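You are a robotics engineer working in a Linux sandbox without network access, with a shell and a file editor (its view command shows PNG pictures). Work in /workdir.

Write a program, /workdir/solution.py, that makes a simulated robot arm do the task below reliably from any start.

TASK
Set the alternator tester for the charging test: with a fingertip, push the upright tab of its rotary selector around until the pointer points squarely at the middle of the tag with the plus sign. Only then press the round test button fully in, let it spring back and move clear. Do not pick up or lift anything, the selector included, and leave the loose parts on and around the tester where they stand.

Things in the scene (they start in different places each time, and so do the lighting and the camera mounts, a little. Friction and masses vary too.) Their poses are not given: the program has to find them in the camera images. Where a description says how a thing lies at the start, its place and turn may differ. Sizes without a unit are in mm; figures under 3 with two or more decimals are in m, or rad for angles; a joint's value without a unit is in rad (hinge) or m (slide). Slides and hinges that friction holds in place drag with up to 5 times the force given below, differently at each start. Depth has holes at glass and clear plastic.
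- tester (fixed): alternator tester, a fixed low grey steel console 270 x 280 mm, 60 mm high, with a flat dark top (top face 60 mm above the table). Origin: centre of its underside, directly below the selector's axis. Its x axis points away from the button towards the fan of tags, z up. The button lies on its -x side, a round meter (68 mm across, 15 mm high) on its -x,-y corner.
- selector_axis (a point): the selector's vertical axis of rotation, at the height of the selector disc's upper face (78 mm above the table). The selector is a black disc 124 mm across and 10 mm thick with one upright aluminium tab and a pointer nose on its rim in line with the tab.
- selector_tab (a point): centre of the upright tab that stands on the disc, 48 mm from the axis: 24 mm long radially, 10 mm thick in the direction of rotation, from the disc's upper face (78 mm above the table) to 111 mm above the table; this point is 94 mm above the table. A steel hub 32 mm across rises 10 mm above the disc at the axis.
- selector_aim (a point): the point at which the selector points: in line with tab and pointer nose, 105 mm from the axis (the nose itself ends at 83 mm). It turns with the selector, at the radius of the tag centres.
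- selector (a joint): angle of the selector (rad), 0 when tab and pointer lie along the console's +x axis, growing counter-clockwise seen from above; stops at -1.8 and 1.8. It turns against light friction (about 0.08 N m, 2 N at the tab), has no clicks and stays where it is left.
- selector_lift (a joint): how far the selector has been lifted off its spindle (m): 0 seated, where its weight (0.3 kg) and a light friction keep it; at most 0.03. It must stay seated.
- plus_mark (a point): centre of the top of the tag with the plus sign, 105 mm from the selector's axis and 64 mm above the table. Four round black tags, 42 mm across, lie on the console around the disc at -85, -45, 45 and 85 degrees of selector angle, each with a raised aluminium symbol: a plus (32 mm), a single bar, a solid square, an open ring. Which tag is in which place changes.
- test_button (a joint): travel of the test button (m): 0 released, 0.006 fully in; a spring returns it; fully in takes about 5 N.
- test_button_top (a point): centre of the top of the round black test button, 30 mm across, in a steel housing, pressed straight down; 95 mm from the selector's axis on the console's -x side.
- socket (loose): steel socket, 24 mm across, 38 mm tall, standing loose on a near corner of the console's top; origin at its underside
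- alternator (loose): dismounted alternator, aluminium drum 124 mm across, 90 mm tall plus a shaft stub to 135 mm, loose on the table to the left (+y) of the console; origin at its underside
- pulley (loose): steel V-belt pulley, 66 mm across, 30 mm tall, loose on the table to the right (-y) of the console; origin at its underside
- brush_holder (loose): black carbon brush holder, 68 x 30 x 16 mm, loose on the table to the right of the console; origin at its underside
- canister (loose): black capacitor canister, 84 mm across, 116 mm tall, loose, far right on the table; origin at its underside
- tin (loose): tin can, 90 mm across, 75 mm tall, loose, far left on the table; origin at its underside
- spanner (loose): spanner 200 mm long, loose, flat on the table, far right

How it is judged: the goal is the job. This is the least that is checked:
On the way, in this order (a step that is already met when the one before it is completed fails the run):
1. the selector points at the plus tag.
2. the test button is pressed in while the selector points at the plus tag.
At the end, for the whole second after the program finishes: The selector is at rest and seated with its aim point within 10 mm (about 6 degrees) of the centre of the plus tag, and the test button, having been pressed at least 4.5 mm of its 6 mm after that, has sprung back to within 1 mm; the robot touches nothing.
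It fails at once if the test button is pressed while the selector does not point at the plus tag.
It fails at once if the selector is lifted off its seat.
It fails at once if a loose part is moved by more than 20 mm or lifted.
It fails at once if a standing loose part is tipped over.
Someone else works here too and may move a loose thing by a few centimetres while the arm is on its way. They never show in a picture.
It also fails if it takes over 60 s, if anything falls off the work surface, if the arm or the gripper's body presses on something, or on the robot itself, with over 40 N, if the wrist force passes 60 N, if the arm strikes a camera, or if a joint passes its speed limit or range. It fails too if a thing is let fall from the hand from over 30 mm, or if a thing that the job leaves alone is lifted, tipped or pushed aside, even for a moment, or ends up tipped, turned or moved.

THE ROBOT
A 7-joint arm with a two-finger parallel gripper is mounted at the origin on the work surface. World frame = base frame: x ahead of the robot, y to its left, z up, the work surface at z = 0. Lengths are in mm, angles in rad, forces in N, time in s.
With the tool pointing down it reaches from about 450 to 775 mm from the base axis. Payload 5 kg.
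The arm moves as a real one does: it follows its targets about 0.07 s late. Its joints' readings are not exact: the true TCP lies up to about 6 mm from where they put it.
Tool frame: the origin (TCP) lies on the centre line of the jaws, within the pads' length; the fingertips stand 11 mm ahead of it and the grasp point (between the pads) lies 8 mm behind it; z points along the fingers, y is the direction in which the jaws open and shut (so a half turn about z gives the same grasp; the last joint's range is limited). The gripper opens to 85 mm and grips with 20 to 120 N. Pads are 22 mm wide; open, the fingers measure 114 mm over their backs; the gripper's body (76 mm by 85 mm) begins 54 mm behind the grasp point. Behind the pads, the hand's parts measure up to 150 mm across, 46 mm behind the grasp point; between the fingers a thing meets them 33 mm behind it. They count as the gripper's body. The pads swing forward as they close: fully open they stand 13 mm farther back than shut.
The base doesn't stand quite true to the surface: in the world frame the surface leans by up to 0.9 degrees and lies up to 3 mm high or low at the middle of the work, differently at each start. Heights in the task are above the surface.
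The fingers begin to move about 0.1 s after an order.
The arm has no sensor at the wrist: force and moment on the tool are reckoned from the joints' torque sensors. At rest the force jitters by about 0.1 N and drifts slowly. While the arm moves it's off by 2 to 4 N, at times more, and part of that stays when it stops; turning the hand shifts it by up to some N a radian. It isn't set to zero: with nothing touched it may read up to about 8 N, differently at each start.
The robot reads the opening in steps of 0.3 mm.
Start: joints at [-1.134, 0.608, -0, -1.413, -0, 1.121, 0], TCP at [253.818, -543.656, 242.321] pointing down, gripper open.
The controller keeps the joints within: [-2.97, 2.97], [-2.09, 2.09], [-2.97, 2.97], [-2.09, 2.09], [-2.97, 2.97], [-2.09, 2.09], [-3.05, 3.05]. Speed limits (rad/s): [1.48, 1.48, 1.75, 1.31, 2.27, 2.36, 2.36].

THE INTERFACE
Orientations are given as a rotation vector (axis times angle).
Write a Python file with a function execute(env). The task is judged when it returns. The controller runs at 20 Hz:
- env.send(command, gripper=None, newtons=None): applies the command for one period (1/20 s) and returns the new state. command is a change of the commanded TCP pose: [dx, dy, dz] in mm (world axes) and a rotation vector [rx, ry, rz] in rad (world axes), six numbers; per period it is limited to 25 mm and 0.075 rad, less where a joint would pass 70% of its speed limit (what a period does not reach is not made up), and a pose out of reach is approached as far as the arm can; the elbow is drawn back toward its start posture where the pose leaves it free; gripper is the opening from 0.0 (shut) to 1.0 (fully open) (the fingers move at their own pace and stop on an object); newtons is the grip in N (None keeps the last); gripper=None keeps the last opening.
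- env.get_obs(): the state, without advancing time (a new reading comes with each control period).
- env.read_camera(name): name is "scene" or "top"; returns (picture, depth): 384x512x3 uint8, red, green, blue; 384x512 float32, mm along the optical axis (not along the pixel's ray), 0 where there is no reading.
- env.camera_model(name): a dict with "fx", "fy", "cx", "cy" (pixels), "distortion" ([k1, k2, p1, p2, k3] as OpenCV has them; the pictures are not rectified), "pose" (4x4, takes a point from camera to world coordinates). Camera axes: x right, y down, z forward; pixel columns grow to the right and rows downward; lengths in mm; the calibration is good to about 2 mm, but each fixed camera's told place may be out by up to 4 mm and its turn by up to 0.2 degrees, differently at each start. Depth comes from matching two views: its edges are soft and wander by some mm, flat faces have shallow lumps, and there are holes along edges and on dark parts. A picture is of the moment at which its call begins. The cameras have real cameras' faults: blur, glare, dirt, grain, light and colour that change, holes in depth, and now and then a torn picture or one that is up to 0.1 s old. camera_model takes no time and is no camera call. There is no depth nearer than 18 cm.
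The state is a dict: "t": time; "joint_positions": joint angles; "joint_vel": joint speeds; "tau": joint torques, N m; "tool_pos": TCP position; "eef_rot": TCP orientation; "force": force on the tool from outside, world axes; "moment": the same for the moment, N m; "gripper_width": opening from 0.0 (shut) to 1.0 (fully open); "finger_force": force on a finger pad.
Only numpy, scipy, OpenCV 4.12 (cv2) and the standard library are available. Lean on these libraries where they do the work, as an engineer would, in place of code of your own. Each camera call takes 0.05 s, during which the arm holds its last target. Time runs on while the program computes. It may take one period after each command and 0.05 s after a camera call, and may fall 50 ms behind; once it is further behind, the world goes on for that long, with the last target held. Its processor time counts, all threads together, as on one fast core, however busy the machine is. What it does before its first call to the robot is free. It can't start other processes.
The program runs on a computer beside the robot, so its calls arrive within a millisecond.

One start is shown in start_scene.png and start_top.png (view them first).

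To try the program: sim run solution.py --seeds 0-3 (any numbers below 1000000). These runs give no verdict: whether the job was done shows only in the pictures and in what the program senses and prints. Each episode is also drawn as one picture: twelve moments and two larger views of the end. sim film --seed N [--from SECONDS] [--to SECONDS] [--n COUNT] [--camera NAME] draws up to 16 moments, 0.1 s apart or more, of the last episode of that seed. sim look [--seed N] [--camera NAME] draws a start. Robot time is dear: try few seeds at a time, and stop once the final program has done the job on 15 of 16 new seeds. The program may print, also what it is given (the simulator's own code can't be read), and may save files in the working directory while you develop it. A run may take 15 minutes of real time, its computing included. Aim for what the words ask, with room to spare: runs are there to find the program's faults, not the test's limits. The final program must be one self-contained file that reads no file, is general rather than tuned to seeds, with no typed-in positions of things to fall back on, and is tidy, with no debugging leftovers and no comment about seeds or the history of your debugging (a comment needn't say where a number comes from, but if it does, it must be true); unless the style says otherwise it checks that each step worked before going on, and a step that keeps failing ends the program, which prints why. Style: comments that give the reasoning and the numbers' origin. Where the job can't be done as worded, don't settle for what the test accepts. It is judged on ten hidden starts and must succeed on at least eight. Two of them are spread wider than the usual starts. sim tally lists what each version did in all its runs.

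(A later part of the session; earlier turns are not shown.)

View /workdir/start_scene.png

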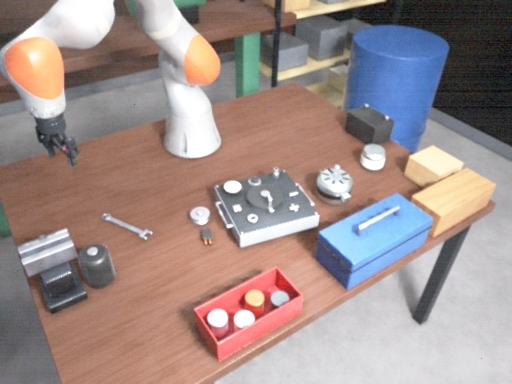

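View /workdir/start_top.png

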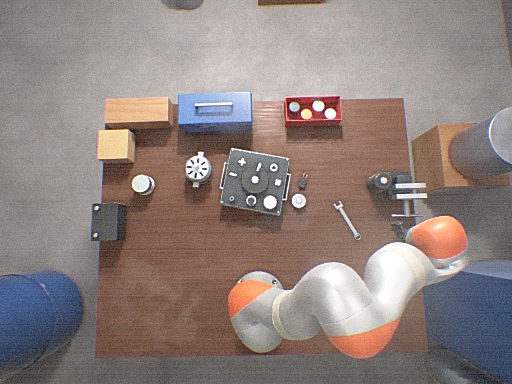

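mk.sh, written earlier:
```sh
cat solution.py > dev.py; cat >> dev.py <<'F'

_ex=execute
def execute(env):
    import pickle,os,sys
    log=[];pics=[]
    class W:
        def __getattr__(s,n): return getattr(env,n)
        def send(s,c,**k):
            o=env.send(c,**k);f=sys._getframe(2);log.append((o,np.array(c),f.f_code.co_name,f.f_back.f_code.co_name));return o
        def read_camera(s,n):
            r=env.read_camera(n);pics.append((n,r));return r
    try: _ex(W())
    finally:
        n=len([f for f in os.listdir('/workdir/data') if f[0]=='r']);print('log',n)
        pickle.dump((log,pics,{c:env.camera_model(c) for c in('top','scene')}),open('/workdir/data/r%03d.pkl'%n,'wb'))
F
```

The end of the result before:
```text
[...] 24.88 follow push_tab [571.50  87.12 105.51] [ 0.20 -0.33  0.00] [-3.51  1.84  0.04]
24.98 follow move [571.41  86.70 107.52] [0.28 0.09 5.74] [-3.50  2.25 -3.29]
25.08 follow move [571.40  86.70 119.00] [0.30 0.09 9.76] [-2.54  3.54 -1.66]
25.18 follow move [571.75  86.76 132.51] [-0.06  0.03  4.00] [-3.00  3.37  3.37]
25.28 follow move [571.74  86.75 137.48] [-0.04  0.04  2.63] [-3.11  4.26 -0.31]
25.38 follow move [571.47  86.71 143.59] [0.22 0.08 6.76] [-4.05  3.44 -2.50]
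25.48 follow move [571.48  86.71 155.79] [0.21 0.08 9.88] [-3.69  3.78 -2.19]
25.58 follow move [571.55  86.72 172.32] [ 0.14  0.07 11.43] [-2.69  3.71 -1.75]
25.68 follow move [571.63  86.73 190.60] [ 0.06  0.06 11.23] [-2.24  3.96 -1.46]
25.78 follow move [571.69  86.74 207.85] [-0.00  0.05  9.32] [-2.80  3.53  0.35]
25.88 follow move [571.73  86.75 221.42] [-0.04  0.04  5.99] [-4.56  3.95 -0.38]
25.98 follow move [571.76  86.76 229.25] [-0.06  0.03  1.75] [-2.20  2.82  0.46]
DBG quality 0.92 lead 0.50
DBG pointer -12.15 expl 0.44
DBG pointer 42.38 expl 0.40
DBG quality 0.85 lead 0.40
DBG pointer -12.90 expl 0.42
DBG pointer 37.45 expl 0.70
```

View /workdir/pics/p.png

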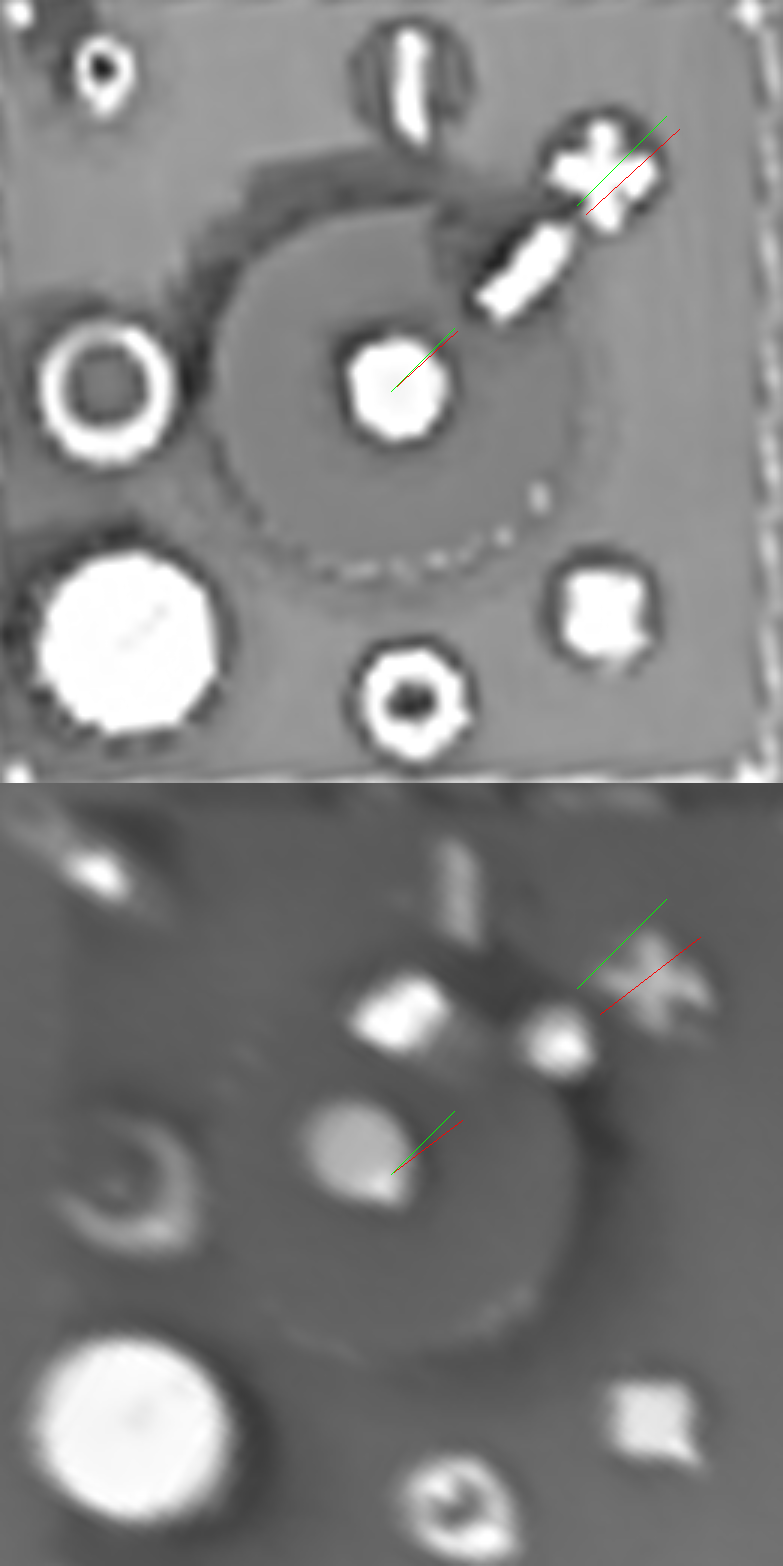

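```bash
cd /workdir; sh mk.sh; python3 - <<'E'
s=open('dev.py').read()
s=s.replace('_ex=execute','''
def _ex(env):
    arm = Arm(env)
    views, target, pointer = survey([Camera(env, "top"), Camera(env, "scene")])
    frame = mean_frame(views.values())
    yaw = handy_yaw(frame.yaw + (pointer + target) / 2 + np.pi / 2, frame.origin) + (pointer - target) / 2
    arm.swing(frame.origin + CLEAR_Z * UP, yaw)
    frame = feel_axis(arm, frame, pointer, yaw)
    c=frame.origin
    for dy in (np.sign(target)*np.pi/2,):
        arm.move(np.append(arm.tip[:2],c[2]+96),50)
        arm.move(c+96*UP,50);arm.move(c+96*UP,50,yaw+dy)
        for k,h in ((1,PAD_THICKNESS),(2,11),(3,PAD_THICKNESS)):
            o=radial(frame.yaw+pointer+k*np.pi/2);st=c+(16+h+5)*o
            arm.move(st+96*UP,70);arm.move(st+82*UP,50)
            print('side',k,'half',((arm.touch(-o,12)-c)@o-16).round(2))
            arm.move(st+82*UP,50);arm.move(st+96*UP,50)
    arm.rise(frame.origin[2] + HOVER_Z)
    push_tab(arm, frame, pointer, target+np.sign(target)*0.02)
    stand_aside(arm, frame)
    print('target',np.degrees(target))
    for c in views: pointer_angle(c,c.shoot(5)[0],views[c])
    press_button(arm,frame)
''')
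open('exp.py','w').write(s)
E
for s in 5 7 0; do sim run exp.py --seeds $s | grep -v swing; done
```

```text
seed 5: stopped at 46.68 s: the program stopped with an error, or used up its computing time (46.68 s, 0.42 s of it while the program computed)
  peaks (forces smoothed over 0.04 s; joint_speed as a share of its limit): {'wrist_N': 20.56, 'joint_speed': 0.49}
  printed:
    Traceback (most recent call last):
      File "/workdir/exp.py", line 521, in execute
        try: _ex(W())
             ~~~^^^^^
      File "/workdir/exp.py", line 510, in _ex
        press_button(arm,frame)
        ~~~~~~~~~~~~^^^^^^^^^^^
      File "/workdir/exp.py", line 469, in press_button
        arm.move(arm.tip+12*UP, 5)
        ~~~~~~~~^^^^^^^^^^^^^^^^^^
      File "/workdir/exp.py", line 340, in move
        self.follow(lambda s: (start + s * (tip - start), yaw0 + s * turn), seconds)
        ~~~~~~~~~~~^^^^^^^^^^^^^^^^^^^^^^^^^^^^^^^^^^^^^^^^^^^^^^^^^^^^^^^^^^^^^^^^^
      File "/workdir/exp.py", line 332, in follow
        raise StepFailed("the hand met unexpected resistance")
    program.StepFailed: the hand met unexpected resistance
    DBG quality 0.93 lead 0.48
    DBG pointer 6.68 expl 0.55
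    DBG quality 0.79 lead 0.33
    DBG pointer 6.43 expl 0.57
    DBG felt [-0.73  6.1  -0.86] mismatch -1.35
    side 1 half 6.15
    side 2 half 11.99
    side 3 half 5.8
    target -85.0
    DBG pointer -83.30 expl 0.57
    DBG pointer -82.80 expl 0.49
    DBG bottom 76.22067064893848
    log 1
seed 5 drawn, picture: /workdir/pics/film_10_5.png
1 run
seed 7: stopped at 45.43 s: the program stopped with an error, or used up its computing time (45.43 s, 0.82 s of it while the program computed)
  peaks (forces smoothed over 0.04 s; joint_speed as a share of its limit): {'wrist_N': 25.93, 'joint_speed': 0.55}
  printed:
    Traceback (most recent call last):
      File "/workdir/exp.py", line 521, in execute
        try: _ex(W())
             ~~~^^^^^
      File "/workdir/exp.py", line 510, in _ex
        press_button(arm,frame)
        ~~~~~~~~~~~~^^^^^^^^^^^
      File "/workdir/exp.py", line 469, in press_button
        arm.move(arm.tip+12*UP, 5)
        ~~~~~~~~^^^^^^^^^^^^^^^^^^
      File "/workdir/exp.py", line 340, in move
        self.follow(lambda s: (start + s * (tip - start), yaw0 + s * turn), seconds)
        ~~~~~~~~~~~^^^^^^^^^^^^^^^^^^^^^^^^^^^^^^^^^^^^^^^^^^^^^^^^^^^^^^^^^^^^^^^^^
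      File "/workdir/exp.py", line 332, in follow
        raise StepFailed("the hand met unexpected resistance")
    program.StepFailed: the hand met unexpected resistance
    DBG quality 0.94 lead 0.49
    DBG pointer 4.22 expl 0.49
    DBG quality 0.81 lead 0.24
    DBG pointer 3.97 expl 0.52
    DBG felt [0.39 0.76 1.11] mismatch -1.01
    side 1 half 6.14
    side 2 half 11.79
    side 3 half 5.89
    target 85.0
    DBG pointer 83.30 expl 0.50
    DBG pointer 81.08 expl 0.58
    DBG bottom 75.97665226704335
    log 2
seed 7 drawn, picture: /workdir/pics/film_11_7.png
1 run
seed 0: stopped at 43.49 s: the program stopped with an error, or used up its computing time (43.49 s, 0.59 s of it while the program computed)
  peaks (forces smoothed over 0.04 s; joint_speed as a share of its limit): {'wrist_N': 26.0, 'joint_speed': 0.49}
  printed:
    Traceback (most recent call last):
      File "/workdir/exp.py", line 521, in execute
        try: _ex(W())
             ~~~^^^^^
      File "/workdir/exp.py", line 510, in _ex
        press_button(arm,frame)
        ~~~~~~~~~~~~^^^^^^^^^^^
      File "/workdir/exp.py", line 469, in press_button
        arm.move(arm.tip+12*UP, 5)
        ~~~~~~~~^^^^^^^^^^^^^^^^^^
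      File "/workdir/exp.py", line 340, in move
        self.follow(lambda s: (start + s * (tip - start), yaw0 + s * turn), seconds)
        ~~~~~~~~~~~^^^^^^^^^^^^^^^^^^^^^^^^^^^^^^^^^^^^^^^^^^^^^^^^^^^^^^^^^^^^^^^^^
      File "/workdir/exp.py", line 332, in follow
        raise StepFailed("the hand met unexpected resistance")
    program.StepFailed: the hand met unexpected resistance
    DBG quality 0.93 lead 0.50
    DBG pointer -8.43 expl 0.56
    DBG quality 0.85 lead 0.37
    DBG pointer -8.43 expl 0.45
    DBG felt [ 2.64  1.91 -0.83] mismatch -1.55
    side 1 half 6.11
    side 2 half 11.81
    side 3 half 6.02
    target -45.0
    DBG pointer -45.38 expl 0.57
    DBG pointer -44.88 expl 0.44
    DBG bottom 76.54076076198491
    log 3
seed 0 drawn, picture: /workdir/pics/film_12_0.png
1 run
```

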